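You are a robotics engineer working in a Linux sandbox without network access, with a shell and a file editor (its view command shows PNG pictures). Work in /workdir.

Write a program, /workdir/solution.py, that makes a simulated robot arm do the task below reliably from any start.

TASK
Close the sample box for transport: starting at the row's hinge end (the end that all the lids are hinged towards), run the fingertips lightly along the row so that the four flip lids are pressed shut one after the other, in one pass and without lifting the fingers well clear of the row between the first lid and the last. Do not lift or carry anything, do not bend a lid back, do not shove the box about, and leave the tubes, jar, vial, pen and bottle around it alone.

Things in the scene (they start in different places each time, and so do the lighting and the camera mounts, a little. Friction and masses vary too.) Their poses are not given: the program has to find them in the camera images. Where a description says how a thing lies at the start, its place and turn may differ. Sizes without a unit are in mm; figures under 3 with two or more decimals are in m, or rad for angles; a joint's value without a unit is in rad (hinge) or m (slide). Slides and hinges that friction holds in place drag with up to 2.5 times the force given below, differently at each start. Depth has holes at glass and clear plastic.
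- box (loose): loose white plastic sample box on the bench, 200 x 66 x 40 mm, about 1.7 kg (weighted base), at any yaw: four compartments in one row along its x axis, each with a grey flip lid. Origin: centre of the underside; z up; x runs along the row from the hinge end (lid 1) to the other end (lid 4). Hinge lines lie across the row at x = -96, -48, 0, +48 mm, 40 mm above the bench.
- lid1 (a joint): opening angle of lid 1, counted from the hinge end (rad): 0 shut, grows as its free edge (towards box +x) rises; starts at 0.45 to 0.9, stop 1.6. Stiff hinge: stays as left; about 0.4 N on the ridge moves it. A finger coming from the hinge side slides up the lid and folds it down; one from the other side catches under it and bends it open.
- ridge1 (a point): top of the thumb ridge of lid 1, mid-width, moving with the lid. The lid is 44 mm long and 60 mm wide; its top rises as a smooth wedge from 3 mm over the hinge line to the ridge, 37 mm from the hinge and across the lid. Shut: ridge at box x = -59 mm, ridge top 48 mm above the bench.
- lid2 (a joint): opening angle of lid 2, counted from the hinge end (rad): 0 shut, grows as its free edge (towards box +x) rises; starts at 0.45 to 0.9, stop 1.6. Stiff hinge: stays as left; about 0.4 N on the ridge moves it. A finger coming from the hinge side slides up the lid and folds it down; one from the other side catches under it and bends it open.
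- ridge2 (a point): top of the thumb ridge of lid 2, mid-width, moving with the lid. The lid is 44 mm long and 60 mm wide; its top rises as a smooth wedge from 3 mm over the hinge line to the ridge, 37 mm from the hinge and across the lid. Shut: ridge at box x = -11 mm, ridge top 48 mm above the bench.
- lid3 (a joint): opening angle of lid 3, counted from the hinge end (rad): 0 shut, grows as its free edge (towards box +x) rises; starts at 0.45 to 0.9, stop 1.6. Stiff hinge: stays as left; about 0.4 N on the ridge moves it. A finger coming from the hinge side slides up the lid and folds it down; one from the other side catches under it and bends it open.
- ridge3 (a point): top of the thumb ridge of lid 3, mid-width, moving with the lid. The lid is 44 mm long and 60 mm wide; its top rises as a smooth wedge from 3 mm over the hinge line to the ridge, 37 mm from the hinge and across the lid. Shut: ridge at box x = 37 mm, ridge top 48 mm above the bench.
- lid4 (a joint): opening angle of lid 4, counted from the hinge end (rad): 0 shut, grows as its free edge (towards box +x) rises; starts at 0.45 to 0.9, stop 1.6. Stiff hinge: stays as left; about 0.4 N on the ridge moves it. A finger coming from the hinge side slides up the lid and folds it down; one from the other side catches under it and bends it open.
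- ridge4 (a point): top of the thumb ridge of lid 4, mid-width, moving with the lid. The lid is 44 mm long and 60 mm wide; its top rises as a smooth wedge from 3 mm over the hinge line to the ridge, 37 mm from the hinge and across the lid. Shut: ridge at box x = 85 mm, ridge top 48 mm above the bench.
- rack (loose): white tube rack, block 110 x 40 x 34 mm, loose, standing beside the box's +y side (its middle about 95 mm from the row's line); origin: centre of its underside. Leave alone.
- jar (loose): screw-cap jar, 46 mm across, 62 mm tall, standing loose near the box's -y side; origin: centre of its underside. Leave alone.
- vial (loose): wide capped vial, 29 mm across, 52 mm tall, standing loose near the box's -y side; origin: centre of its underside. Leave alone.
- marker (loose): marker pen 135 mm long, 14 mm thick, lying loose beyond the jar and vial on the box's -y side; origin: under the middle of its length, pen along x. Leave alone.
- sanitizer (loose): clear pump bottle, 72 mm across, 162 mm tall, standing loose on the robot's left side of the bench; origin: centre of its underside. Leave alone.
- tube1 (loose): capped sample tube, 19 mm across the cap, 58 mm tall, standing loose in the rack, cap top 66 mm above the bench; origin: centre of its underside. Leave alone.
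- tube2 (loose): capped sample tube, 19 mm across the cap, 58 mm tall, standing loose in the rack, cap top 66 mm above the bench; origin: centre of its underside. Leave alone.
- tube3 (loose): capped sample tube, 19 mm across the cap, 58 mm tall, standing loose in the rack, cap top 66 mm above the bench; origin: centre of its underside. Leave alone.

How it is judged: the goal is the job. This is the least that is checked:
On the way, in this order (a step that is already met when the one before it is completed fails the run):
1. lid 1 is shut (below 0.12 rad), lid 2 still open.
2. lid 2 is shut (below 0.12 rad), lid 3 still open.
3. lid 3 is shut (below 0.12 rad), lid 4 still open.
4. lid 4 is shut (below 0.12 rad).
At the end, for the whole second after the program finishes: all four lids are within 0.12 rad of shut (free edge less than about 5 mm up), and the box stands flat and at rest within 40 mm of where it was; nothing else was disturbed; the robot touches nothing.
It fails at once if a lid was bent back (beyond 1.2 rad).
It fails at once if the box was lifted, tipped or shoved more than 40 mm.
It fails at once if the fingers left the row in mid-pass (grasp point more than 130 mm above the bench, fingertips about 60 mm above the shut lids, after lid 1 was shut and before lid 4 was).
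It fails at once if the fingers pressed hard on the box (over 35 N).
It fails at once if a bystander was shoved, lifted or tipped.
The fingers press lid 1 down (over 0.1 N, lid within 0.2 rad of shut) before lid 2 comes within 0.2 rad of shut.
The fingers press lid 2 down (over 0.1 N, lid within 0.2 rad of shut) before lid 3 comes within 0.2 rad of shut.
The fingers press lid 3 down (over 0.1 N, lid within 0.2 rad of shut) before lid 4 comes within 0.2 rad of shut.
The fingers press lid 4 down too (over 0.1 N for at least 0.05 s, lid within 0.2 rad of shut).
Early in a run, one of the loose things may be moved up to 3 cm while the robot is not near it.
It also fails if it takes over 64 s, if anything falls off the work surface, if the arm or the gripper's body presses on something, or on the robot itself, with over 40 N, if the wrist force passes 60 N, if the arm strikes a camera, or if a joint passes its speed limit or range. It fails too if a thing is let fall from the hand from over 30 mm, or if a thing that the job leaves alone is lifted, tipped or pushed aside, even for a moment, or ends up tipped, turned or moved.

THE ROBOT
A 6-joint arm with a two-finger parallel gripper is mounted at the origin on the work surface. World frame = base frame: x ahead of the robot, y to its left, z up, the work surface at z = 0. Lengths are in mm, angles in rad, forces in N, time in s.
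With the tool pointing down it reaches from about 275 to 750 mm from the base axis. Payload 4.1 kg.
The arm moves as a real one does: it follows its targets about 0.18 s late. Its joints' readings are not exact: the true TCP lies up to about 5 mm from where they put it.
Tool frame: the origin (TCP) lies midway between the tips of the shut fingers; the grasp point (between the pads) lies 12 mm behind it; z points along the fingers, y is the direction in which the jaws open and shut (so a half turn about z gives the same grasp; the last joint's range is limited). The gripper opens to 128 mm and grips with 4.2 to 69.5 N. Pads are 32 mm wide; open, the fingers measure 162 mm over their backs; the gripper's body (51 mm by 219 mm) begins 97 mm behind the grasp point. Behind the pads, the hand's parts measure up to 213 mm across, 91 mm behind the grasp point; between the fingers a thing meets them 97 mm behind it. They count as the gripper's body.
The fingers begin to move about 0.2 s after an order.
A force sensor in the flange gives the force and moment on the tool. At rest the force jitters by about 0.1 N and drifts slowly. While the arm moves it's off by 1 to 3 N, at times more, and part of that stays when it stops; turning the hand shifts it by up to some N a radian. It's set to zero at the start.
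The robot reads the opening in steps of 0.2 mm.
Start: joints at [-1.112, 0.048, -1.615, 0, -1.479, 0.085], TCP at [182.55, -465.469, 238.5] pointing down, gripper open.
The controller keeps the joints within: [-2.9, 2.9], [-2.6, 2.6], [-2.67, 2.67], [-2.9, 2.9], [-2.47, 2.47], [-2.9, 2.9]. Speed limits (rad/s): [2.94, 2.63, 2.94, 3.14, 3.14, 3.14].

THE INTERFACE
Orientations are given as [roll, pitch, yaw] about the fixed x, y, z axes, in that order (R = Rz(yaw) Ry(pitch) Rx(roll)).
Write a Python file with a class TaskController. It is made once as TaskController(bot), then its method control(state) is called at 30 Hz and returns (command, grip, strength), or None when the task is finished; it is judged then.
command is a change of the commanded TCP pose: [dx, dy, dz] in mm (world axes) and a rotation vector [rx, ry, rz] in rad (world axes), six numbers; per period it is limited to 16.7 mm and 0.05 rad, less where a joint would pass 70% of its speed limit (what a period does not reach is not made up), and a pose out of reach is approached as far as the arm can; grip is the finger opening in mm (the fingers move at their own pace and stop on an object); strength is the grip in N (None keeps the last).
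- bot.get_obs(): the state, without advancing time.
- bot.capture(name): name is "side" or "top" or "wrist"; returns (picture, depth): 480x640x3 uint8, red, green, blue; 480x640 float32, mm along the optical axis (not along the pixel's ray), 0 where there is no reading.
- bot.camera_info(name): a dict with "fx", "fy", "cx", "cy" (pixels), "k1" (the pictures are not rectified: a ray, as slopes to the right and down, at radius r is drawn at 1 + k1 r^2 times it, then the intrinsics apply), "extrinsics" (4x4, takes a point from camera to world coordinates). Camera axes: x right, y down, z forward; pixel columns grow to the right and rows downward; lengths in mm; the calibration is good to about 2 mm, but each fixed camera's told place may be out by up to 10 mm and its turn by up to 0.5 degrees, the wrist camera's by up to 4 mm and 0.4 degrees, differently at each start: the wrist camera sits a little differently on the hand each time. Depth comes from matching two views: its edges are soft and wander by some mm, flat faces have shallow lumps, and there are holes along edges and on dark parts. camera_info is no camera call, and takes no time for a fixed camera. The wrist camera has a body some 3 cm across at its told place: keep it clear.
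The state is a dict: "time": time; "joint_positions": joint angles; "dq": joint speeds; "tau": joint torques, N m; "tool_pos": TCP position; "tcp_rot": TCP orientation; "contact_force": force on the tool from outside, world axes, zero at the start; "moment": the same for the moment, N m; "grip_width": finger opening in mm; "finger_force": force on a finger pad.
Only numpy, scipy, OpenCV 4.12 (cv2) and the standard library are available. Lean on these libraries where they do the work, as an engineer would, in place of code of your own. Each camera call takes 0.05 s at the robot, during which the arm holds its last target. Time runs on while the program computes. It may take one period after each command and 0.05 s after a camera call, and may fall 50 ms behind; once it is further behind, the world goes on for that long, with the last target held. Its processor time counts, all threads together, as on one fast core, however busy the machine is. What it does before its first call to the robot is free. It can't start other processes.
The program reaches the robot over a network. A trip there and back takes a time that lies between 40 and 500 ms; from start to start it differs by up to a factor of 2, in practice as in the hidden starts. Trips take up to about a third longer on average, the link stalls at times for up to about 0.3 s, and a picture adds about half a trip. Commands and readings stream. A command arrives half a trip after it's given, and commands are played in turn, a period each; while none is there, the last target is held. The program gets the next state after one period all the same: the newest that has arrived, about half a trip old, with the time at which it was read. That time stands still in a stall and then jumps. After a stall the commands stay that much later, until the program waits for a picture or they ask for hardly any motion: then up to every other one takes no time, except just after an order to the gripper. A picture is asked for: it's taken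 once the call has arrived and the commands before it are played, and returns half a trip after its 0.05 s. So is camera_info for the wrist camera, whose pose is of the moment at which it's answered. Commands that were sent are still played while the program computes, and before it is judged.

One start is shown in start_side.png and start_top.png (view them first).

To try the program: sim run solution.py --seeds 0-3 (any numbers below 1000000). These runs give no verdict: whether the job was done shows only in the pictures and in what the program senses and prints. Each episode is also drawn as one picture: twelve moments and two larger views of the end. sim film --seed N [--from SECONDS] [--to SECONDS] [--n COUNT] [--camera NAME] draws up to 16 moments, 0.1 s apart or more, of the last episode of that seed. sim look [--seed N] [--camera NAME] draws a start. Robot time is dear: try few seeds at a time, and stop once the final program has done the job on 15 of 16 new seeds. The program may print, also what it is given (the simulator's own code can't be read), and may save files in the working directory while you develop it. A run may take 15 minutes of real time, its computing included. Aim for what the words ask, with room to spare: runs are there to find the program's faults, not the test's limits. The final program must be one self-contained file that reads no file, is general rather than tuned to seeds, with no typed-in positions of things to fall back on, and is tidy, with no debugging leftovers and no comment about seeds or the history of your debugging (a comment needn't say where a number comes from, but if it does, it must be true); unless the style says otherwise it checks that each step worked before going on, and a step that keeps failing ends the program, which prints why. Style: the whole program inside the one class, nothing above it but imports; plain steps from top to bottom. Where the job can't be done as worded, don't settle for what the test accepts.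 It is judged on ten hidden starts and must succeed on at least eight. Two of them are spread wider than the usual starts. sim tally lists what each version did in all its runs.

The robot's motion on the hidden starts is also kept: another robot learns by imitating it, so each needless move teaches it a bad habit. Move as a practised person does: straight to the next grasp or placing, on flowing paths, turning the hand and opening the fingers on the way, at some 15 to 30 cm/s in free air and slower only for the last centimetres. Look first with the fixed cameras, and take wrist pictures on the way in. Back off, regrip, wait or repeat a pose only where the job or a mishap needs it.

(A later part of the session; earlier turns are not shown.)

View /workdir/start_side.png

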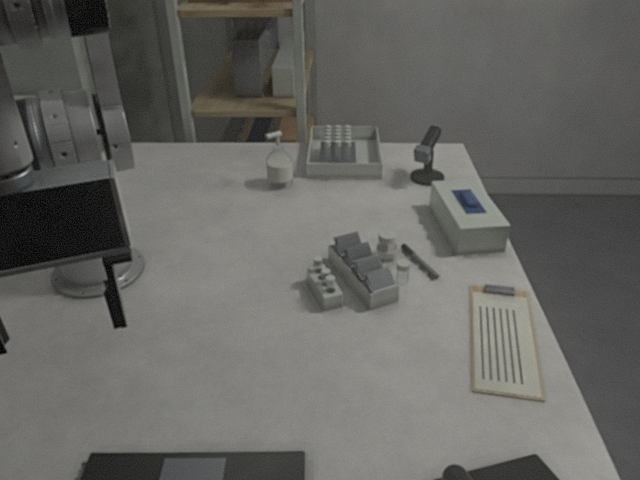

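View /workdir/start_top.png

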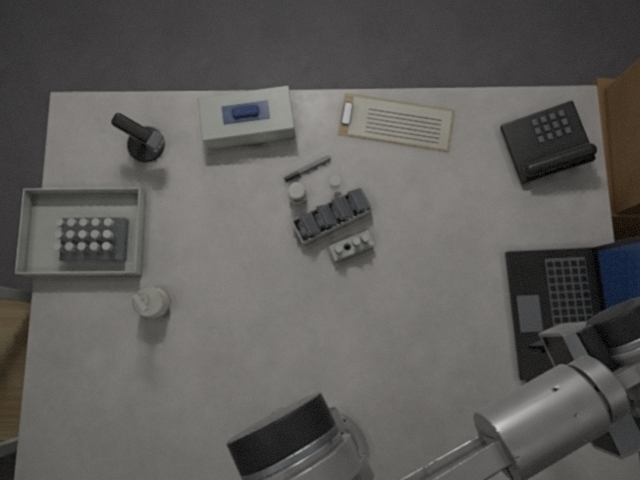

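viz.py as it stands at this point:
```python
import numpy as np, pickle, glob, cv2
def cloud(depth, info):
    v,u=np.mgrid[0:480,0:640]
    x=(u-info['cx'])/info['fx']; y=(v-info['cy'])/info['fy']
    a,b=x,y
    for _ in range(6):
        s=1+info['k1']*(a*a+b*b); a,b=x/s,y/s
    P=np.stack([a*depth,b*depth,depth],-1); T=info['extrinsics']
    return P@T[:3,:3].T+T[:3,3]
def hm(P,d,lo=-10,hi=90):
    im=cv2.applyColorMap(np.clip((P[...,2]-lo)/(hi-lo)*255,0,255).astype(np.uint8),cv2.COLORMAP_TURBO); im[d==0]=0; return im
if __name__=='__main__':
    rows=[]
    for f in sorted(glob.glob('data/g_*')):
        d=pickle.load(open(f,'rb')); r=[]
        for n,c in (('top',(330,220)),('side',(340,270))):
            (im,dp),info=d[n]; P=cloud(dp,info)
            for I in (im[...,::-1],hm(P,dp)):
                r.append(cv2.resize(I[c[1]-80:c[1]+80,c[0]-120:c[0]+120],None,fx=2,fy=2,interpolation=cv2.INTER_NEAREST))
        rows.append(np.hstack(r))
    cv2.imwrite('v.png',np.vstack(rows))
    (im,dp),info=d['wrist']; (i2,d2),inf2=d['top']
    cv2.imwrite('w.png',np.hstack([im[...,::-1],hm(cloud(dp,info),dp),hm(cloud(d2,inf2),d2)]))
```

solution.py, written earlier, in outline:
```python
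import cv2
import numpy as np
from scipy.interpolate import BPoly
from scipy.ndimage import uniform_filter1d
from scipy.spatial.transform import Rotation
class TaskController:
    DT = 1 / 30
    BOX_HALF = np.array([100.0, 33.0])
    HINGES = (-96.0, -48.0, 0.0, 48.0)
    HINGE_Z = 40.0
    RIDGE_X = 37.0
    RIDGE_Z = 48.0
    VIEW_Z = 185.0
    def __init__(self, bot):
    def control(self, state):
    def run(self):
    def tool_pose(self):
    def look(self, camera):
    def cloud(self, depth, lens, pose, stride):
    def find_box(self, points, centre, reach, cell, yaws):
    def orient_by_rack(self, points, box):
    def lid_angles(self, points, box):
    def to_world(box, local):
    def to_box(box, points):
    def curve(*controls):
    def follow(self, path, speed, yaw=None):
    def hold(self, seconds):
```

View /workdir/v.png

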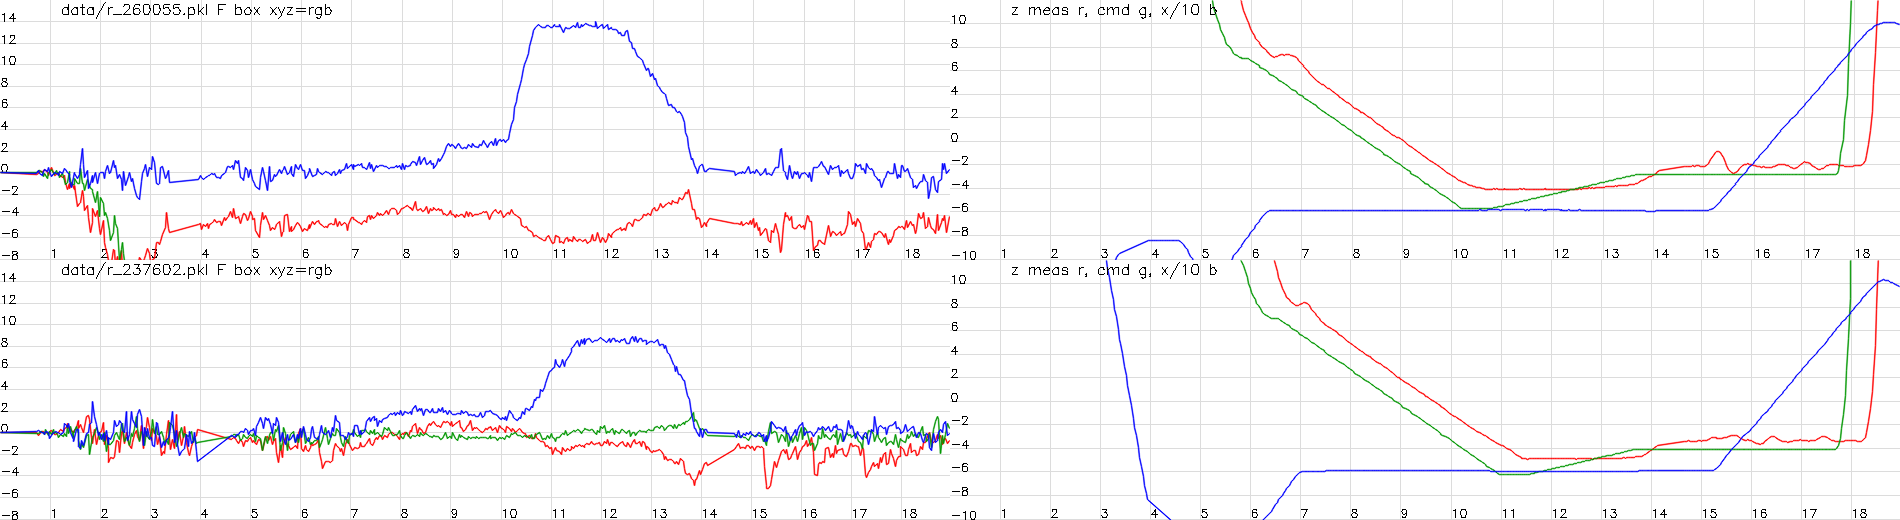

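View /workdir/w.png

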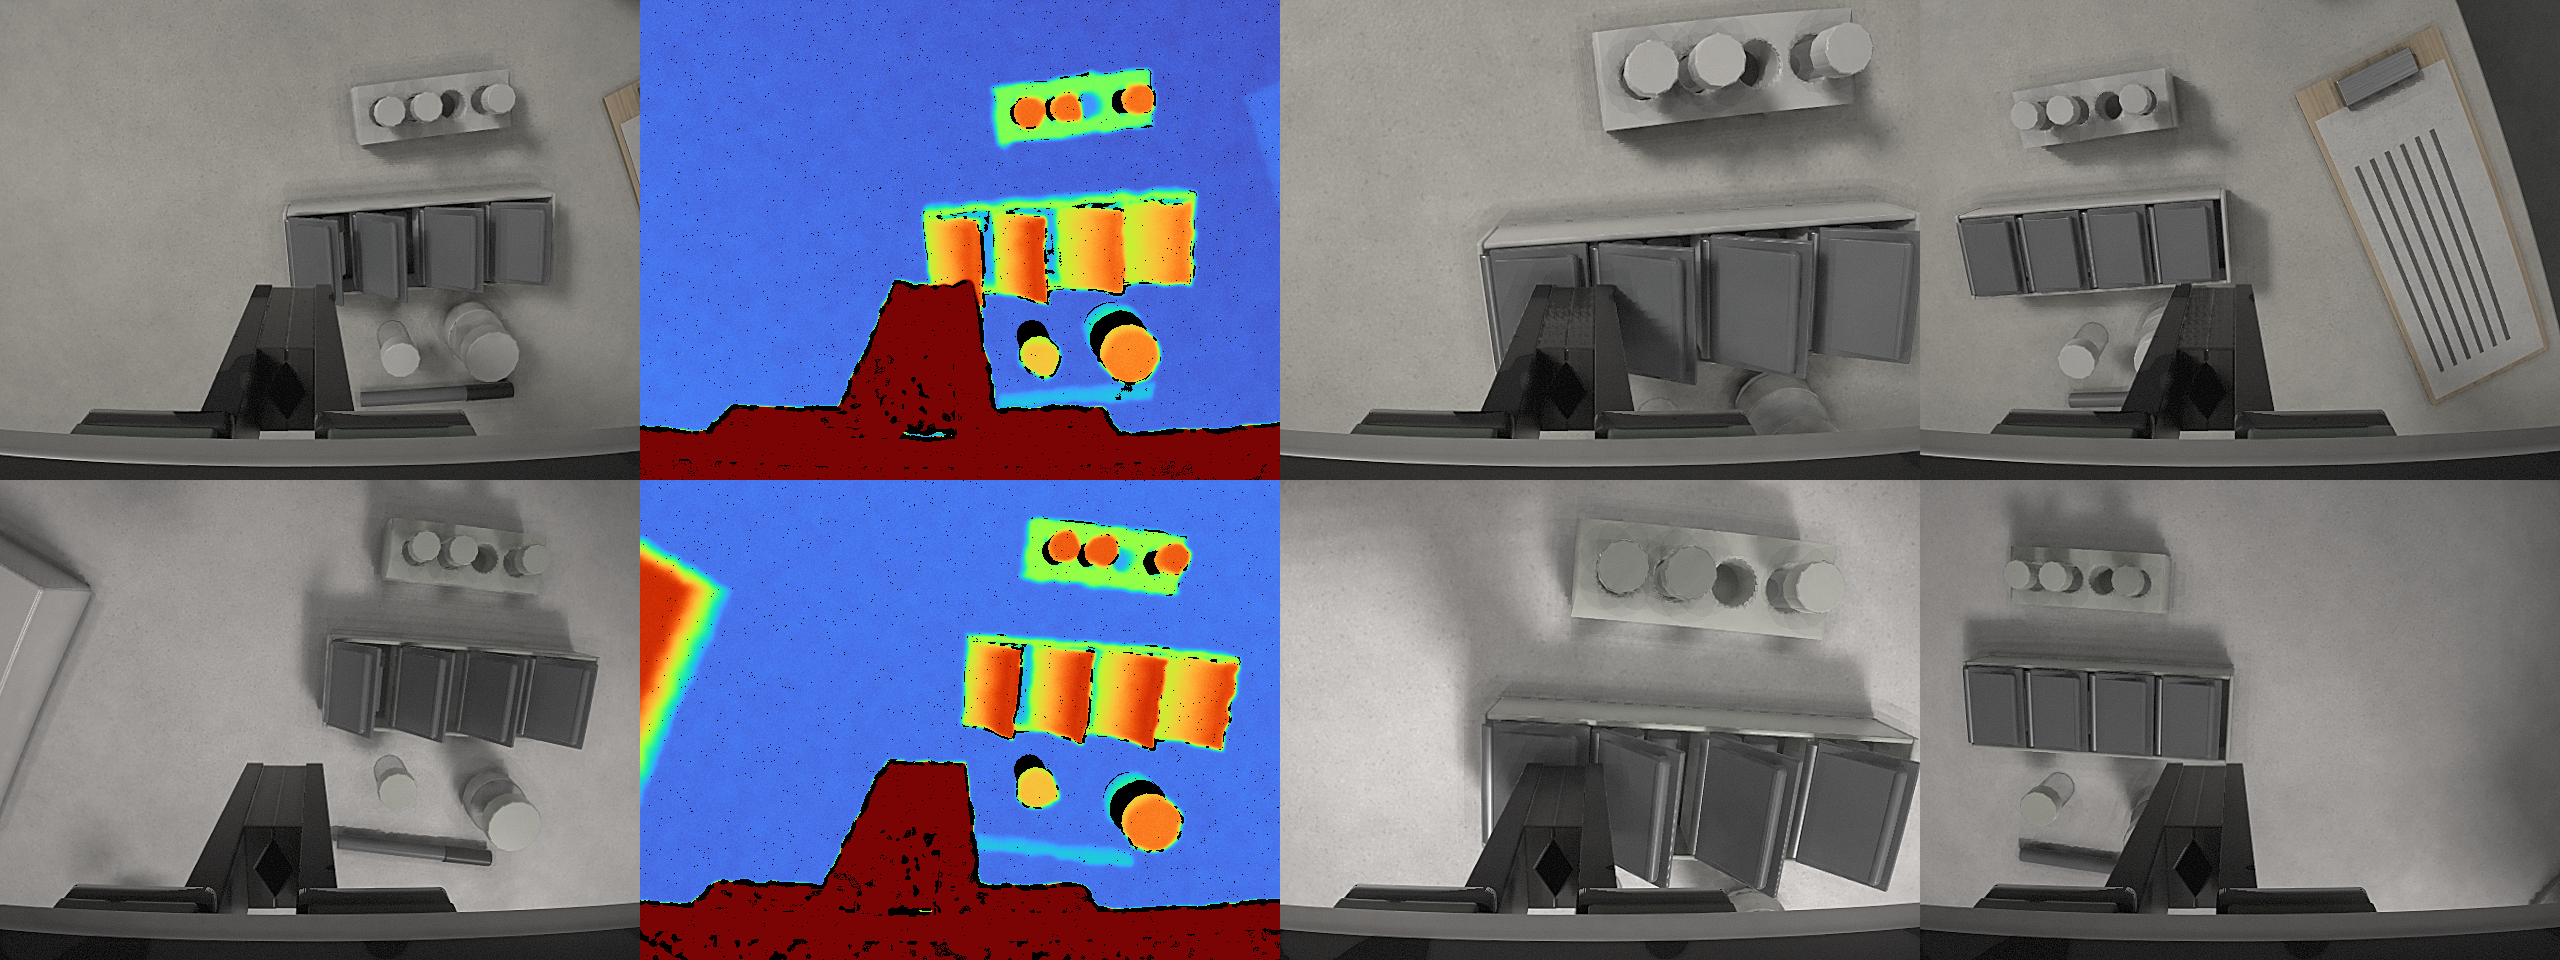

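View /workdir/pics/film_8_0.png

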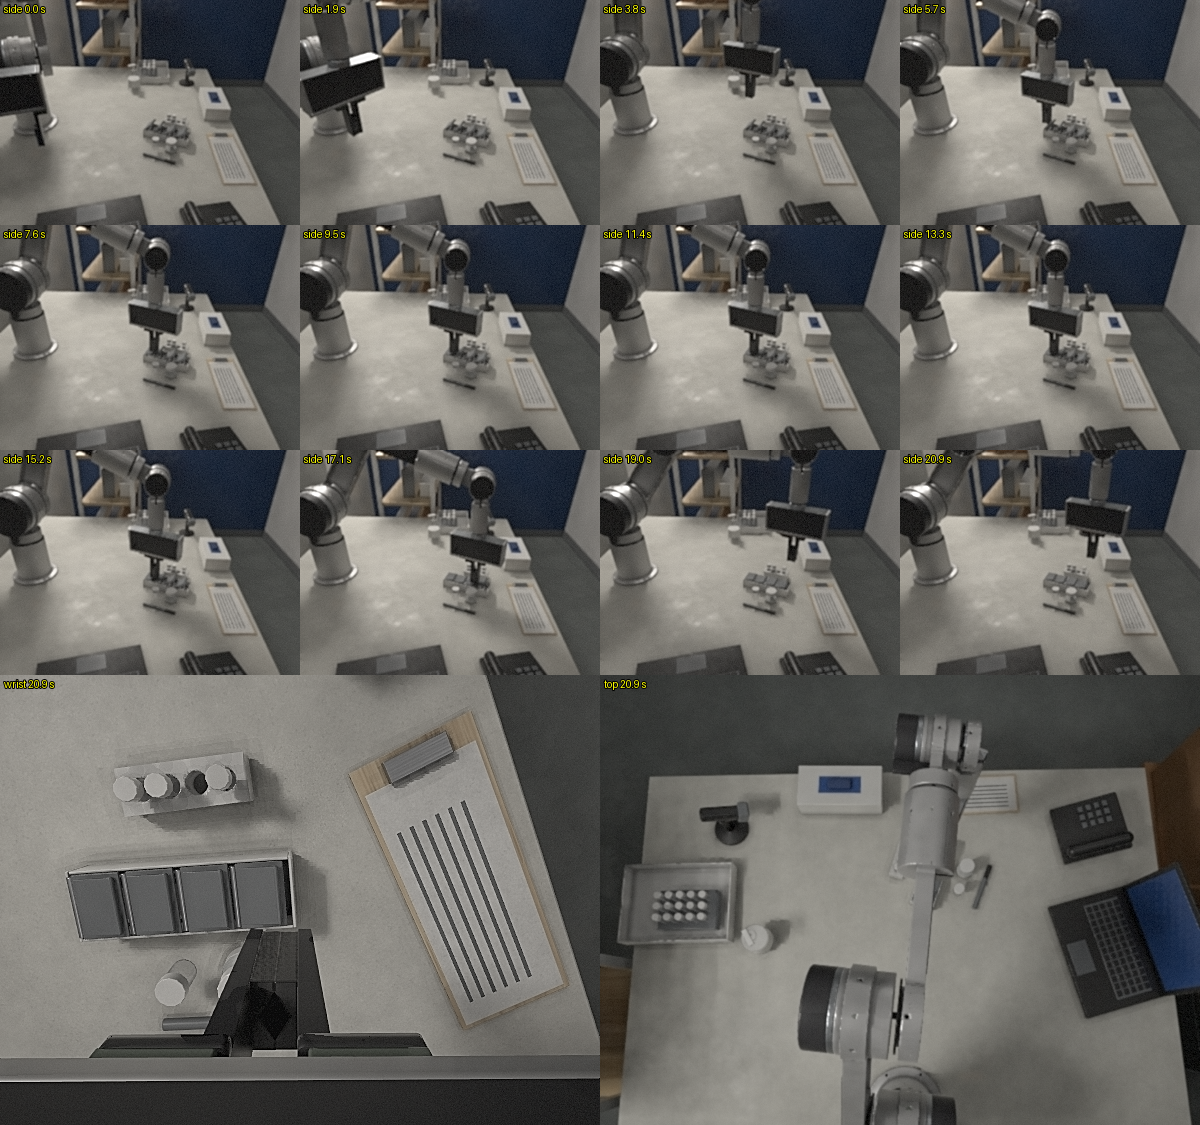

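```bash
cd /workdir; cat > t2.py <<'E'
import pickle,glob,time,numpy as np
from solution import *
from viz import cloud
np.set_printoptions(precision=2,suppress=True,linewidth=160)
c=TaskController(None)
for f in sorted(glob.glob('data/g_*')):
    d=pickle.load(open(f,'rb'));(im,dp),info=d['top']
    p,b=c.cloud(dp,info,info['extrinsics'],1)
    t=p[(p[:,2]>110)&(p[:,1]>200)&(p[:,0]>200)&(p[:,0]<750)&(p[:,1]<600)]
    (im,dp),inf=d['wrist']; p,b=c.cloud(dp,inf,inf['extrinsics'],2)
    print(int(info['extrinsics'][0,3]*1000),len(t),t.min(0),t.max(0),'wrist bench',b@[182,-465,1],b[:2]*1000)
Ls=[];ims=[]
for f in glob.glob('data/r_*'):
    d=pickle.load(open(f,'rb'));L=d['log'];Ls.append(L)
    print(f,d['mount']);print(L[:4,:7]);
    for n,_,st in d['pics']: print(n,st['time'],st['tool_pos'],st['dq'])
    i=np.argmin(abs(L[:,0]-d['pics'][1][2]['time'])); print(L[i-2:i+10,:7])
    dp=d['pics'][1][1][1];P=cloud(dp,dict(d['lens'],extrinsics=d['mount']))[dp>0]
    for z0 in (-6,-10,-15,-20,-30):
        q=P[(abs(P[:,2]-z0)<2)&(abs(P[:,0])<30)]; print(z0,np.percentile(q[:,1],[2,50,98]),np.median(q[:,0]))
    q=P[(P[:,2]<-100)&(abs(P[:,1])<40)];print(np.percentile(q[:,2],[1,10,50]),np.percentile(q[:,0],[10,50,90]))
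L=np.vstack(Ls);q=L[:,10:16];r=np.hypot(L[:,1],L[:,2])
A=np.c_[np.ones(len(r)),np.exp(1j*q[:,1]),np.exp(1j*(q[:,2]-q[:,1])),np.exp(-1j*q[:,1])][:,[0,2,3]]
w,res,*_=np.linalg.lstsq(A,r+1j*L[:,3],rcond=None);print(w,abs(w),np.sqrt(res/len(r)),q.min(0),q.max(0))
E
python3 t2.py
```

```text
265103 118 [368.49 368.79 111.47] [401.08 411.35 169.55] wrist bench 1.3498169441971095 [ 9.09 -1.34]
260055 122 [421.74 368.9  113.3 ] [465.3  406.46 165.72] wrist bench 1.8108589583249974 [0.97 3.09]
252538 121 [453.23 350.92 111.94] [501.   391.23 170.16] wrist bench 3.9388954309304953 [ 25.75 -20.27]
237602 97 [572.05 341.48 139.73] [603.   383.47 173.91] wrist bench 3.0298026874662005 [-0.21  0.58]
249633 301 [529.41 386.61 110.11] [749.77 511.82 160.97] wrist bench -0.6913817978163718 [-2.48 -1.21]
239479 431 [541.59 370.06 110.74] [749.96 548.36 157.99] wrist bench -1.2454245052633133 [-4.48  3.02]
data/r_237602.pkl [[  -0.     -0.97   -0.26   80.31]
 [   1.     -0.     -0.     11.94]
 [   0.     -0.26    0.97 -193.52]
 [   0.      0.      0.      1.  ]]
[[   0.    182.34 -464.98  237.77  182.34 -464.98  237.77]
 [   0.73  182.35 -464.97  237.79  182.48 -464.79  237.76]
 [   0.77  182.32 -464.96  237.77  182.78 -464.42  237.72]
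 [   0.82  182.32 -464.96  237.77  183.22 -463.87  237.67]]
top 0.65 [ 182.33 -464.99  237.79] [ 0.  0.  0. -0. -0.  0.]
wrist 4.4583 [625.83  90.94 186.55] [ 0.   -0.    0.01 -0.   -0.    0.  ]
wrist 14.6417 [584.85  43.17  48.73] [ 0. -0. -0. -0. -0. -0.]
wrist 19.475 [444.78 -22.67 184.46] [ 0.    0.01  0.   -0.   -0.01  0.  ]
[[  3.92 599.4   58.81 189.57 626.65  91.84 185.  ]
 [  3.95 602.95  63.24 188.98 626.65  91.84 185.  ]
 [  4.62 626.62  91.13 187.1  626.67  91.81 184.86]
 [  4.67 626.75  91.2  186.96 626.73  91.74 184.55]
 [  4.69 626.78  91.2  186.79 626.86  91.6  183.87]
 [  4.72 626.8   91.17 186.52 627.1   91.34 182.68]
 [  4.76 626.76  91.19 186.29 627.46  90.94 180.81]
 [  4.79 626.79  91.18 186.15 627.95  90.4  178.26]
 [  4.83 626.74  91.17 185.88 628.61  89.7  174.9 ]
 [  4.87 626.74  91.16 185.74 629.41  88.85 170.79]
 [  4.9  626.74  91.14 185.66 630.35  87.86 165.94]
 [  4.93 626.73  91.17 185.61 631.41  86.78 160.47]]
-6 [-19.27  -0.75  15.39] 14.018732187416802
-10 [-18.34  -1.48  14.75] 14.469119105885866
-15 [-18.44   0.37  13.75] 14.471384721174438
-20 [-18.21  -1.02  14.46] 14.212765555212712
-30 [-21.19  -1.82  13.98] 14.14110894712276
[-131.3  -129.04 -122.38] [19.47 24.46 25.2 ]
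data/r_260055.pkl [[  -0.     -0.97   -0.26   80.3 ]
 [   1.     -0.     -0.     11.94]
 [   0.     -0.26    0.97 -193.51]
 [   0.      0.      0.      1.  ]]
[[   0.    182.34 -464.99  237.8   182.34 -464.99  237.8 ]
 [   0.73  182.34 -464.97  237.76  182.48 -464.84  237.78]
 [   0.76  182.35 -465.    237.81  182.75 -464.53  237.74]
 [   0.79  182.34 -464.96  237.77  183.22 -463.99  237.67]]
top 0.65 [ 182.33 -464.97  237.78] [-0. -0. -0.  0.  0.  0.]
wrist 3.8333 [543.92 -54.48 186.09] [ 0.    0.    0.01 -0.    0.   -0.01]
wrist 14.5667 [563.52 -76.8   48.32] [-0. -0.  0. -0.  0.  0.]
wrist 19.3583 [ 706.88 -132.08  184.5 ] [ 0.   -0.   -0.    0.   -0.01  0.  ]
[[  3.35 522.87 -77.22 188.85 544.57 -53.63 185.  ]
 [  3.38 526.03 -73.57 188.25 544.57 -53.63 185.  ]
 [  3.95 544.42 -54.48 186.56 544.51 -53.62 184.86]
 [  3.98 544.54 -54.48 186.59 544.38 -53.62 184.57]
 [  4.02 544.63 -54.48 186.57 544.09 -53.61 183.93]
 [  4.05 544.7  -54.48 186.55 543.58 -53.6  182.8 ]
 [  4.09 544.75 -54.51 186.41 542.78 -53.58 181.02]
 [  4.12 544.72 -54.49 186.23 541.69 -53.56 178.61]
 [  4.15 544.7  -54.48 186.12 540.26 -53.52 175.42]
 [  4.17 544.72 -54.5  186.02 538.51 -53.47 171.52]
 [  4.2  544.68 -54.51 185.93 536.47 -53.41 166.91]
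 [  4.25 544.67 -54.46 185.75 534.19 -53.34 161.72]]
-6 [-16.65   0.2   17.31] 13.099342244748641
-10 [-17.96   1.97  18.62] 13.547115558559895
-15 [-15.18   2.65  18.03] 13.528167409449395
-20 [-14.29   2.6   19.83] 13.631669623273467
-30 [-14.96   2.34  19.07] 13.790543507079462
[-130.65 -128.26 -122.21] [18.73 23.62 24.39]
[ 1.8  -80.43j -0.42+482.35j  0.39+363.19j] [ 80.45 482.35 363.19] [0.46] [-1.11 -0.13 -2.02 -0.   -1.48 -1.26] [ 0.21  0.78 -0.94  0.   -1.07  1.28]
```

```bash
cd /workdir; cat > solution.py <<'E'
from collections import deque

import cv2
import numpy as np
from scipy.interpolate import BPoly
from scipy.ndimage import uniform_filter1d
from scipy.spatial.transform import Rotation


class TaskController:
    """Shuts the sample box's four lids with one stroke of the closed fingertips.

    Units are mm, rad, N and s. The box's pose is (x, y, yaw). The hand always
    points down, so its pose is (x, y, z, yaw).
    """

    class Failure(Exception):
        """A step did not work; the message says why."""

    # The box, in its own frame.
    BOX_HALF = (100.0, 33.0)
    HINGES_X = (-96.0, -48.0, 0.0, 48.0)
    HINGE_Z = 40.0
    RIDGE_Z = 48.0
    LID_HEEL = 3.0          # height of a lid's top over its hinge line
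    LID_SLOPE = 5 / 37      # rise of that top towards the ridge
    SHUT_ANGLE = 0.12

    # The stroke, as places of the TCP along the row.
    VIEW_X, VIEW_Z = -100.0, 155.0
    PRESS_X = -71.0         # the fingertips cover ridge 1 but not hinge 2
    END_X = 78.0            # the fingertips cover ridge 4
    HEIGHT_DOUBT = 5.0      # how far off the wrist camera's heights may be

    # The robot.
    DT = 1 / 30
    BODY_HALF = (26.0, 110.0)
    FREE_SPEED, STROKE_SPEED, PRESS_SPEED = 280.0, 65.0, 4.5
    ACCELERATION = 700.0
    TURN_SPEED = 1.3
    WRIST_RANGE = 2.5       # usable turn of the hand either side of the arm's bearing
    SEAT_FORCE, EASE_FORCE, STOP_FORCE = 4.0, 6.0, 25.0
    GRIP_FORCE = 30.0
    TRIES = 3

    def __init__(self, bot):
        self.bot = bot
        self.forces = deque(maxlen=20)
        self.steps = self.run()

    def control(self, state):
        self.state = state
        self.forces.append(state["contact_force"])
        return next(self.steps, None)

    # ---- The job ----

    def run(self):
        self.target = np.r_[self.state["tool_pos"], self.state["tcp_rot"][2]]
        self.wrist_lens = self.bot.camera_info("wrist")
        self.wrist_mount = np.linalg.inv(self.tool_matrix()) @ self.wrist_lens["extrinsics"]
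        try:
            self.find_box()
            yield from self.go_to_hinge_end()
            yield from self.slide_onto_first_lid()
            yield from self.press_first_lid()
            yield from self.stroke_row()
            self.check_lids()
        except self.Failure as why:
            print("Stopped:", why)
            rise = self.VIEW_Z - self.target[2]
            if rise > 1:
                yield from self.move(self.curve(self.target + [0, 0, rise, 0]), self.FREE_SPEED)

    def find_box(self):
        """Find the box in the top camera; the rack, bulkier than jar and vial, marks its +y side."""
        for _ in range(self.TRIES):
            points, _ = self.look("top")
            self.box, score = self.match_box(points, (500, 0), 550, 7.0, np.arange(0, np.pi, 0.1))
            if score > 0.45:
                break
        else:
            raise self.Failure("the top camera does not show the box")
        x, y, z = self.to_frame(self.box, points).T
        beside = (abs(x) < 120) & (abs(y) > 50) & (abs(y) < 150) & (z > 22) & (z < 80)
        if np.sign(y[beside]).sum() < 0:
            self.box[2] += np.pi
        self.tall_points = points[(z > 125) & (z < 230) & (np.hypot(x, y) < 320)]

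    def go_to_hinge_end(self):
        """Travel there with the jaws shutting and turning along the row, and take a closer look."""
        for _ in range(self.TRIES):
            view = self.on_row(self.VIEW_X, self.VIEW_Z, 0)
            yaws = self.box[2] + np.pi * np.arange(-4.5, 3)
            view[3] = min(filter(self.wrist_reaches, yaws), key=lambda yaw: abs(yaw - self.target[3]))
            middle = (self.target + view) / 2
            middle[:2] *= max(1, 400 / np.hypot(*middle[:2]))  # bow out round the robot's base
            if np.abs(view - self.target).max() > 1:
                yield from self.move(self.curve(middle, view), self.FREE_SPEED)
            self.view_yaw = self.target[3]

            points, bench = self.look("wrist")
            if not self.refine_box(points):
                continue
            # The lids' slopes tell which end is hinged and where exactly the hinges lie.
            boxes = [np.r_[self.on_row(shift, 0, 0)[:2], self.box[2] + turn]
                     for turn in (0, np.pi) for shift in range(-6, 7, 2)]
            row = points[abs(self.to_frame(self.box, points)[:, 1]) < self.BOX_HALF[1]]
            fits = [self.measure_lids(row, box)[1].mean() for box in boxes]
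            best = boxes[np.argmax(fits)]
            at_hinge_end = best[2] == self.box[2]
            if max(fits) > 0.5:
                self.box = best
                if at_hinge_end:
                    self.ridge_z = self.RIDGE_Z + bench @ self.on_row(self.PRESS_X, 1, 0)[:3]
                    return
        raise self.Failure("the wrist camera does not confirm the row's hinge end")

    def slide_onto_first_lid(self):
        """Swoop down behind lid 1 and fold it nearly shut."""
        yaw = self.clear_yaw()
        z = self.ridge_z + self.HEIGHT_DOUBT
        path = self.curve(self.on_row(-125, z + 25, yaw), self.on_row(-118, z + 5, yaw),
                          self.on_row(self.PRESS_X, z, yaw))
        speed = np.interp(path[:, 2] - z, [12, 55], [self.STROKE_SPEED, self.FREE_SPEED])
        for pose in self.schedule(path, speed):
            yield self.command(pose)

    def press_first_lid(self):
        """Press lid 1 until it seats, which gives the true height of the shut ridges."""
        self.free_force = np.median(self.forces, axis=0)
        while self.load()[2] < self.SEAT_FORCE:
            height = self.state["tool_pos"][2]
            if height < self.ridge_z - 2 * self.HEIGHT_DOUBT or self.state["time"] > 45:
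                raise self.Failure("lid 1 was not felt to seat")
            # Staying close to the last reading keeps the press light if the link stalls.
            step = np.clip(self.target[2] - (height - 3), 0, self.PRESS_SPEED * self.DT)
            yield self.command(self.target - [0, 0, step, 0])
        self.ridge_z = min(self.state["tool_pos"][2], self.ridge_z + self.HEIGHT_DOUBT + 1)

    def stroke_row(self):
        """Run along the ridges, easing off if they bear hard, and lift away after the last."""
        z, yaw = self.ridge_z, self.target[3]
        first = self.on_row(self.PRESS_X, z, yaw)
        lift_off = self.curve(self.on_row(self.END_X + 12, z, yaw), self.on_row(self.END_X + 12, z + 30, yaw),
                              self.on_row(self.END_X, self.VIEW_Z, self.view_yaw),
                              start=self.on_row(self.END_X, z, yaw))
        path = np.vstack([self.target, np.linspace(first, lift_off[0], 200, endpoint=False), lift_off])
        speed = np.interp(path[:, 2] - z, [2, 50], [self.STROKE_SPEED, self.FREE_SPEED])
        ease = 0.0
        for pose in self.schedule(path, speed):
            x, _, height = self.to_frame(self.box, self.state["tool_pos"])
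            if x > self.HINGES_X[1] - 10 and height < z + 5:
                if np.linalg.norm(self.load()) > self.STOP_FORCE:
                    raise self.Failure("the fingers met hard resistance on the row")
                if self.load()[2] > self.EASE_FORCE:
                    ease = min(ease + 0.08, 2.0)
            yield self.command(pose + [0, 0, ease, 0])
        yield from self.settle()

    def check_lids(self):
        """Confirm in the wrist camera that all lids are shut. The job allows no second pass."""
        for _ in range(self.TRIES):
            points, _ = self.look("wrist")
            seen = self.refine_box(points)
            angles, fits = self.measure_lids(points, self.box)
            if seen and fits.min() > 0.5 and angles.max() < self.SHUT_ANGLE:
                print("All four lids are shut; angles:", angles.round(2))
                return
        raise self.Failure(f"the lids are not all seen to be shut; angles: {angles.round(2)}")

    # ---- Seeing and feeling ----

    def look(self, camera):
        """Points (x, y, height over the bench) and the bench's plane, z = plane @ (x, y, 1)."""
        _, depth = self.bot.capture(camera)
        if camera == "wrist":
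            lens, matrix, stride = self.wrist_lens, self.tool_matrix() @ self.wrist_mount, 2
        else:
            lens = self.bot.camera_info(camera)
            matrix, stride = lens["extrinsics"], 1
        rows, cols = stride * np.array(np.nonzero(depth[::stride, ::stride]))
        rays = drawn = np.array([(cols - lens["cx"]) / lens["fx"], (rows - lens["cy"]) / lens["fy"]])
        for _ in range(4):
            rays = drawn / (1 + lens["k1"] * (rays ** 2).sum(0))
        points = (matrix[:3, :3] @ (np.vstack([rays, np.ones(len(rows))]) * depth[rows, cols])).T + matrix[:3, 3]

        low = points[abs(points[:, 2]) < 35][::11]
        if len(low) < 100:
            raise self.Failure(f"the {camera} camera does not show the bench")
        places = np.c_[low[:, :2], np.ones(len(low))]
        plane = np.array([0, 0, np.median(low[:, 2])])
        for band in (12, 7, 4, 3):
            flat = abs(low[:, 2] - places @ plane) < band
            plane = np.linalg.lstsq(places[flat], low[flat, 2], rcond=None)[0]
        points[:, 2] -= points[:, :2] @ plane[:2] + plane[2]
        return points, plane

    def match_box(self, points, centre, reach, cell, yaws):
        """Pose and score (at most 1) of the best box-sized raised patch with bare bench around it."""
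        n = int(2 * reach / cell)
        corner = np.asarray(centre) - reach
        cells = np.floor((points[:, :2] - corner) / cell).astype(int)
        keep = ((cells >= 0) & (cells < n)).all(1) & (abs(points[:, 2]) < 100)
        index = cells[keep] @ [n, 1]
        votes = np.bincount(index, np.clip((points[keep, 2] - 24) / 8, -1, 1), n * n)
        raised = np.float32(votes / np.maximum(np.bincount(index, minlength=n * n), 1)).reshape(n, n)

        k = int(124 / cell)
        grid = cell * np.dstack(np.mgrid[-k:k + 1, -k:k + 1, :1])
        matches = []
        for yaw in yaws:
            outside = (abs(self.to_frame((0, 0, yaw), grid)[..., :2]) - self.BOX_HALF).max(-1)
            body = np.clip(0.5 - outside / cell, 0, 1)
            rim = np.clip(0.5 - (outside - 12) / cell, 0, 1) - body
            template = np.float32(body / body.sum() - rim / rim.sum()) / 2
            _, score, _, (j, i) = cv2.minMaxLoc(cv2.filter2D(raised, -1, template, borderType=cv2.BORDER_CONSTANT))
            matches.append((np.r_[corner + cell * np.array([i + 0.5, j + 0.5]), yaw], score))
        return max(matches, key=lambda match: match[1])

    def refine_box(self, points):
        """Update the box's pose from a close view; False if the box is not in it."""
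        box, score = self.match_box(points, self.box[:2], 180, 2.0, self.box[2] + np.linspace(-0.3, 0.3, 25))
        if score < 0.3:
            return False
        self.box = box
        return True

    def measure_lids(self, points, box):
        """Each lid's best-fitting angle, and the share of its points which that angle explains."""
        x, y, z = self.to_frame(box, points).T
        middle = (abs(y) < 22) & (z > 30)
        x, z = x[middle], z[middle] - self.HINGE_Z
        trials = np.arange(-0.1, 1.3, 0.01)
        cos, sin = np.cos(trials)[:, None], np.sin(trials)[:, None]
        angles, fits = [], []
        for hinge in self.HINGES_X:
            radius = np.hypot(x - hinge, z)
            near = (x > hinge) & (radius > 10) & (radius < 36)
            along = (x[near] - hinge) * cos + z[near] * sin
            above = z[near] * cos - (x[near] - hinge) * sin
            miss = above - self.LID_HEEL - self.LID_SLOPE * along
            fit = np.exp(-(miss / 3) ** 2).sum(1) / max(near.sum(), 1)
            angles.append(trials[fit.argmax()])
            fits.append(fit.max())
        return np.array(angles), np.array(fits)

    def load(self):
        """Force on the fingers, without the sensor's offset or single spikes."""
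        return np.median(list(self.forces)[-3:], axis=0) - self.free_force

    # ---- Geometry ----

    def tool_matrix(self):
        state = self.bot.get_obs()
        matrix = np.eye(4)
        matrix[:3, :3] = Rotation.from_euler("xyz", state["tcp_rot"]).as_matrix()
        matrix[:3, 3] = state["tool_pos"]
        return matrix

    @staticmethod
    def to_frame(frame, points):
        """World points in a frame (x, y, yaw) that lies on the bench."""
        return (points - np.r_[frame[:2], 0]) @ Rotation.from_euler("z", frame[2]).as_matrix()

    def on_row(self, x, z, yaw):
        """The hand's pose over the row's centre line, x along the box."""
        return np.array([self.box[0] + x * np.cos(self.box[2]), self.box[1] + x * np.sin(self.box[2]), z, yaw])

    def wrist_reaches(self, yaw):
        return abs(yaw - np.arctan2(self.box[1], self.box[0])) < self.WRIST_RANGE

    def clear_yaw(self):
        """The least turn of the hand that keeps its long body clear of tall things during the stroke."""
        def clearance(yaw):
            frames = [np.r_[self.on_row(x, 0, 0)[:2], yaw] for x in np.linspace(self.VIEW_X, self.END_X + 10, 9)]
            points = np.vstack([self.to_frame(frame, self.tall_points) for frame in frames])
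            return (abs(points[:, :2]) - self.BODY_HALF).max(1).min(initial=30.0)

        yaws = [self.view_yaw + turn for turn in sorted(np.linspace(-1.5, 1.5, 13), key=abs)]
        return max(filter(self.wrist_reaches, yaws), key=clearance)

    # ---- Moving ----

    def curve(self, *controls, start=None):
        """Hand poses along a Bezier curve, by default from the present target."""
        controls = np.array([self.target if start is None else start, *controls])
        return BPoly(controls[:, None], [0, 1])(np.linspace(0, 1, 200))

    def schedule(self, path, speed):
        """One pose per period along a path, from rest to rest within the given speeds."""
        legs = np.diff(path, axis=0)
        legs = np.maximum(np.linalg.norm(legs[:, :3], axis=1), abs(legs[:, 3]) * self.FREE_SPEED / self.TURN_SPEED)
        gone = np.r_[0, np.cumsum(legs)]
        speed = np.clip(np.sqrt(2 * self.ACCELERATION * np.minimum(gone, gone[-1] - gone)), 1, speed)
        times = np.r_[0, np.cumsum(2 * legs / (speed[1:] + speed[:-1]))]
        ticks = np.arange(-1, times[-1] / self.DT + 3) * self.DT
        poses = np.column_stack([np.interp(ticks, times, column) for column in path.T])
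        return uniform_filter1d(poses, 5, axis=0, mode="nearest")

    def move(self, path, speed):
        for pose in self.schedule(path, speed):
            yield self.command(pose)
        yield from self.settle()

    def settle(self):
        """Let the lagging arm catch up."""
        for _ in range(3):
            yield self.command(self.target)

    def command(self, pose):
        change = pose - self.target
        self.target = pose
        return np.r_[change[:3], 0, 0, change[3]], 0.0, self.GRIP_FORCE
E
cat > tail.txt <<'E'

import pickle
np.set_printoptions(precision=2,suppress=True,linewidth=160)
_Base = TaskController
class _Bot:
    def __init__(s, b): s.b=b; s.pics=[]
    def get_obs(s): return s.b.get_obs()
    def camera_info(s,n): return s.b.camera_info(n)
    def capture(s,n):
        r=s.b.capture(n); s.pics.append((n,r,s.b.get_obs())); return r
class TaskController(_Base):
    def __init__(s,bot):
        s.log=[]; super().__init__(_Bot(bot))
    def match_box(s,*a):
        r=super().match_box(*a); print('match',r[0],round(r[1],2)); return r
    def press_first_lid(s):
        s.zvis=s.ridge_z; s.b0=s.box.copy(); t=s.state['time']
        yield from super().press_first_lid()
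        print('box',s.box,'touch-vis %.1f  press %.1f..%.1f skew %.2f'%(s.ridge_z-s.zvis,t,s.state['time'],s.target[3]-s.view_yaw))
    def control(s,st):
        r=super().control(st)
        s.log.append(np.r_[st['time'],st['tool_pos'],s.target[:3],st['contact_force'],st['joint_positions'],st['grip_width']])
        if r is None:
            top=s.bot.camera_info('top'); L=np.array(s.log); L[:,7:10]-=getattr(s,'free_force',0)
            f='data/r_%d.pkl'%(top['extrinsics'][0,3]*1000); b0=getattr(s,'b0',s.box)
            print(f,'shift',s.to_frame(b0,np.r_[s.box[:2],0]))
            pickle.dump(dict(log=L,pics=s.bot.pics,top=top,lens=s.wrist_lens,mount=s.wrist_mount,box=b0,zvis=getattr(s,'zvis',48)),open(f,'wb'))
        return r
E
cat solution.py tail.txt > dbg.py; sim run dbg.py --seeds 1-5 | tee o.txt; python3 plot.py $(grep -o 'data/r_.*pkl' o.txt)
```

View /workdir/v.png

```text
seed 1: ran (14.68 s, 0.31 s of it while the program computed)
  peaks (forces smoothed over 0.04 s; joint_speed as a share of its limit): {'wrist_N': 17.84, 'joint_speed': 0.22}
  printed:
    match [534.5  41.5   0.5] 0.66
    match [533.5   18.5    3.59] 0.58
    box [533.5   18.5    3.59] touch-vis -4.2  press 6.1..9.2 skew 0.00
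    match [520.5   13.5    3.59] 0.65
    All four lids are shut; angles: [-0.    0.01  0.01  0.04]
    data/r_237602.pkl shift [13.88 -1.15  0.  ]
seed 2: ran (13.4 s, 0.31 s of it while the program computed)
  peaks (forces smoothed over 0.04 s; joint_speed as a share of its limit): {'wrist_N': 17.4, 'joint_speed': 0.21}
  printed:
    match [569.5  -7.5   0.6] 0.72
    match [548.5  -12.5    3.79] 0.55
    box [548.5  -12.5    3.79] touch-vis -1.7  press 5.7..8.0 skew 0.00
    match [541.5  -15.5    3.79] 0.65
    All four lids are shut; angles: [-0.01 -0.   -0.   -0.  ]
    data/r_252538.pkl shift [ 7.39 -1.85  0.  ]
seed 3: ran (13.88 s, 0.33 s of it while the program computed)
  peaks (forces smoothed over 0.04 s; joint_speed as a share of its limit): {'wrist_N': 16.97, 'joint_speed': 0.21}
  printed:
    match [583.5 -84.5   0.4] 0.7
    match [582.5  -79.5    3.52] 0.56
    box [580.64 -80.23   3.52] touch-vis -2.6  press 5.7..8.4 skew -0.00
    match [573.64 -81.23   3.52] 0.64
    All four lids are shut; angles: [0.01 0.02 0.02 0.03]
    data/r_265103.pkl shift [ 6.88 -1.63  0.  ]
seed 4: ran (12.88 s, 0.31 s of it while the program computed)
  peaks (forces smoothed over 0.04 s; joint_speed as a share of its limit): {'wrist_N': 19.86, 'joint_speed': 0.24}
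  printed:
    match [527.5 111.5   0.9] 0.77
    match [534.5  110.5    0.93] 0.59
    box [535.7  112.1    0.93] touch-vis 0.7  press 5.5..7.4 skew 0.00
    match [540.7 119.1   0.9] 0.66
    All four lids are shut; angles: [-0.01  0.01 -0.    0.04]
    data/r_239479.pkl shift [8.6  0.22 0.  ]
seed 5: ran (13.18 s, 0.32 s of it while the program computed)
  peaks (forces smoothed over 0.04 s; joint_speed as a share of its limit): {'wrist_N': 14.31, 'joint_speed': 0.25}
  printed:
    match [632.5  83.5   1.1] 0.67
    match [627.5   72.5    4.19] 0.57
    box [627.5   72.5    4.19] touch-vis -0.3  press 6.0..7.9 skew 0.00
    match [622.5   69.5    4.22] 0.63
    All four lids are shut; angles: [-0.    0.01  0.01  0.02]
    data/r_249633.pkl shift [ 5.09 -2.84  0.  ]
seed 1 drawn, picture: /workdir/pics/film_13_1.png
seed 2 drawn, picture: /workdir/pics/film_13_2.png
seed 3 drawn, picture: /workdir/pics/film_13_3.png
seed 4 drawn, picture: /workdir/pics/film_13_4.png
seed 5 drawn, picture: /workdir/pics/film_13_5.png
5 run
Traceback (most recent call last):
  File "/workdir/plot.py", line 18, in <module>
    p=C.to_box(b,L[:,1:4]); F=C.to_box([0,0,b[2]],L[:,7:10])
      ^^^^^^^^
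AttributeError: type object 'TaskController' has no attribute 'to_box'
```

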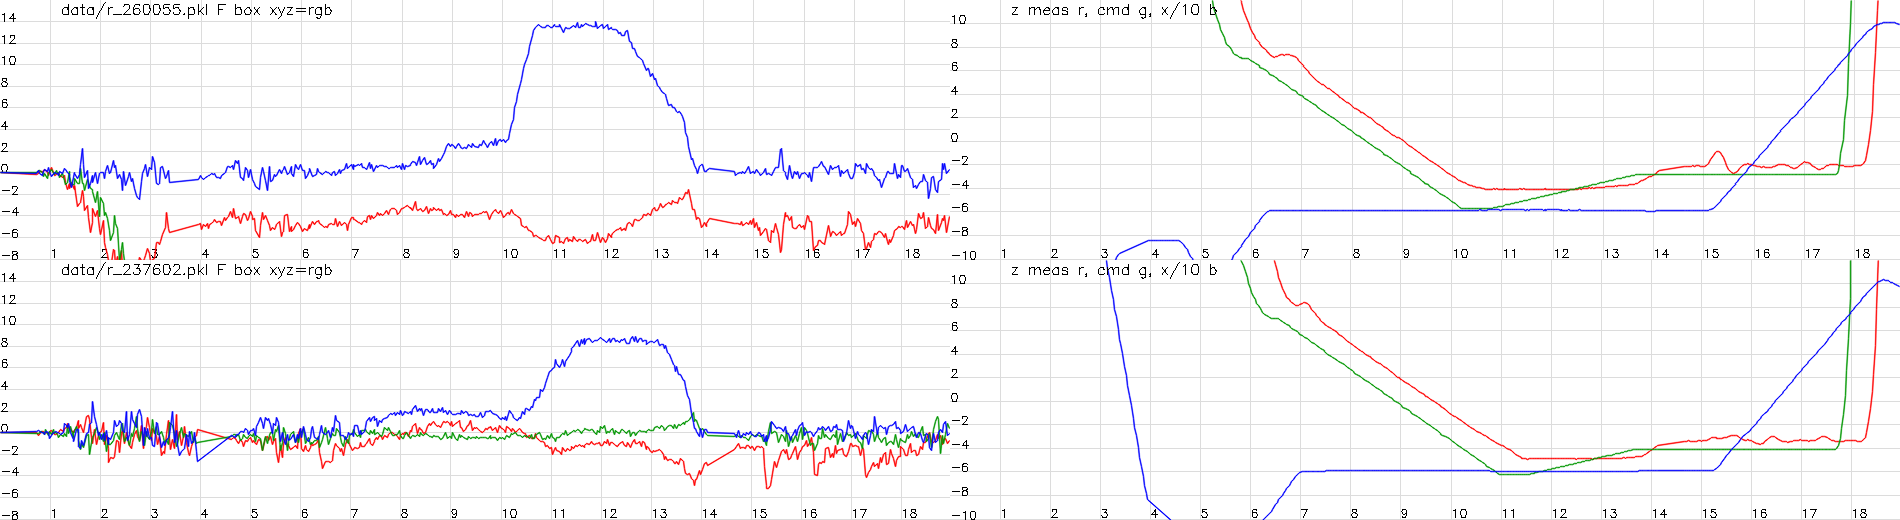

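```bash
cd /workdir; sed -i 's/to_box/to_frame/g; s/-8,16,2,f/-14,18,2,f/; s/L=d\[.log.\];/L=d["log"]; L=L[L[:,0]>4.5];/' plot.py; python3 plot.py $(grep -o 'data/r_.*pkl' o.txt)
```

View /workdir/v.png

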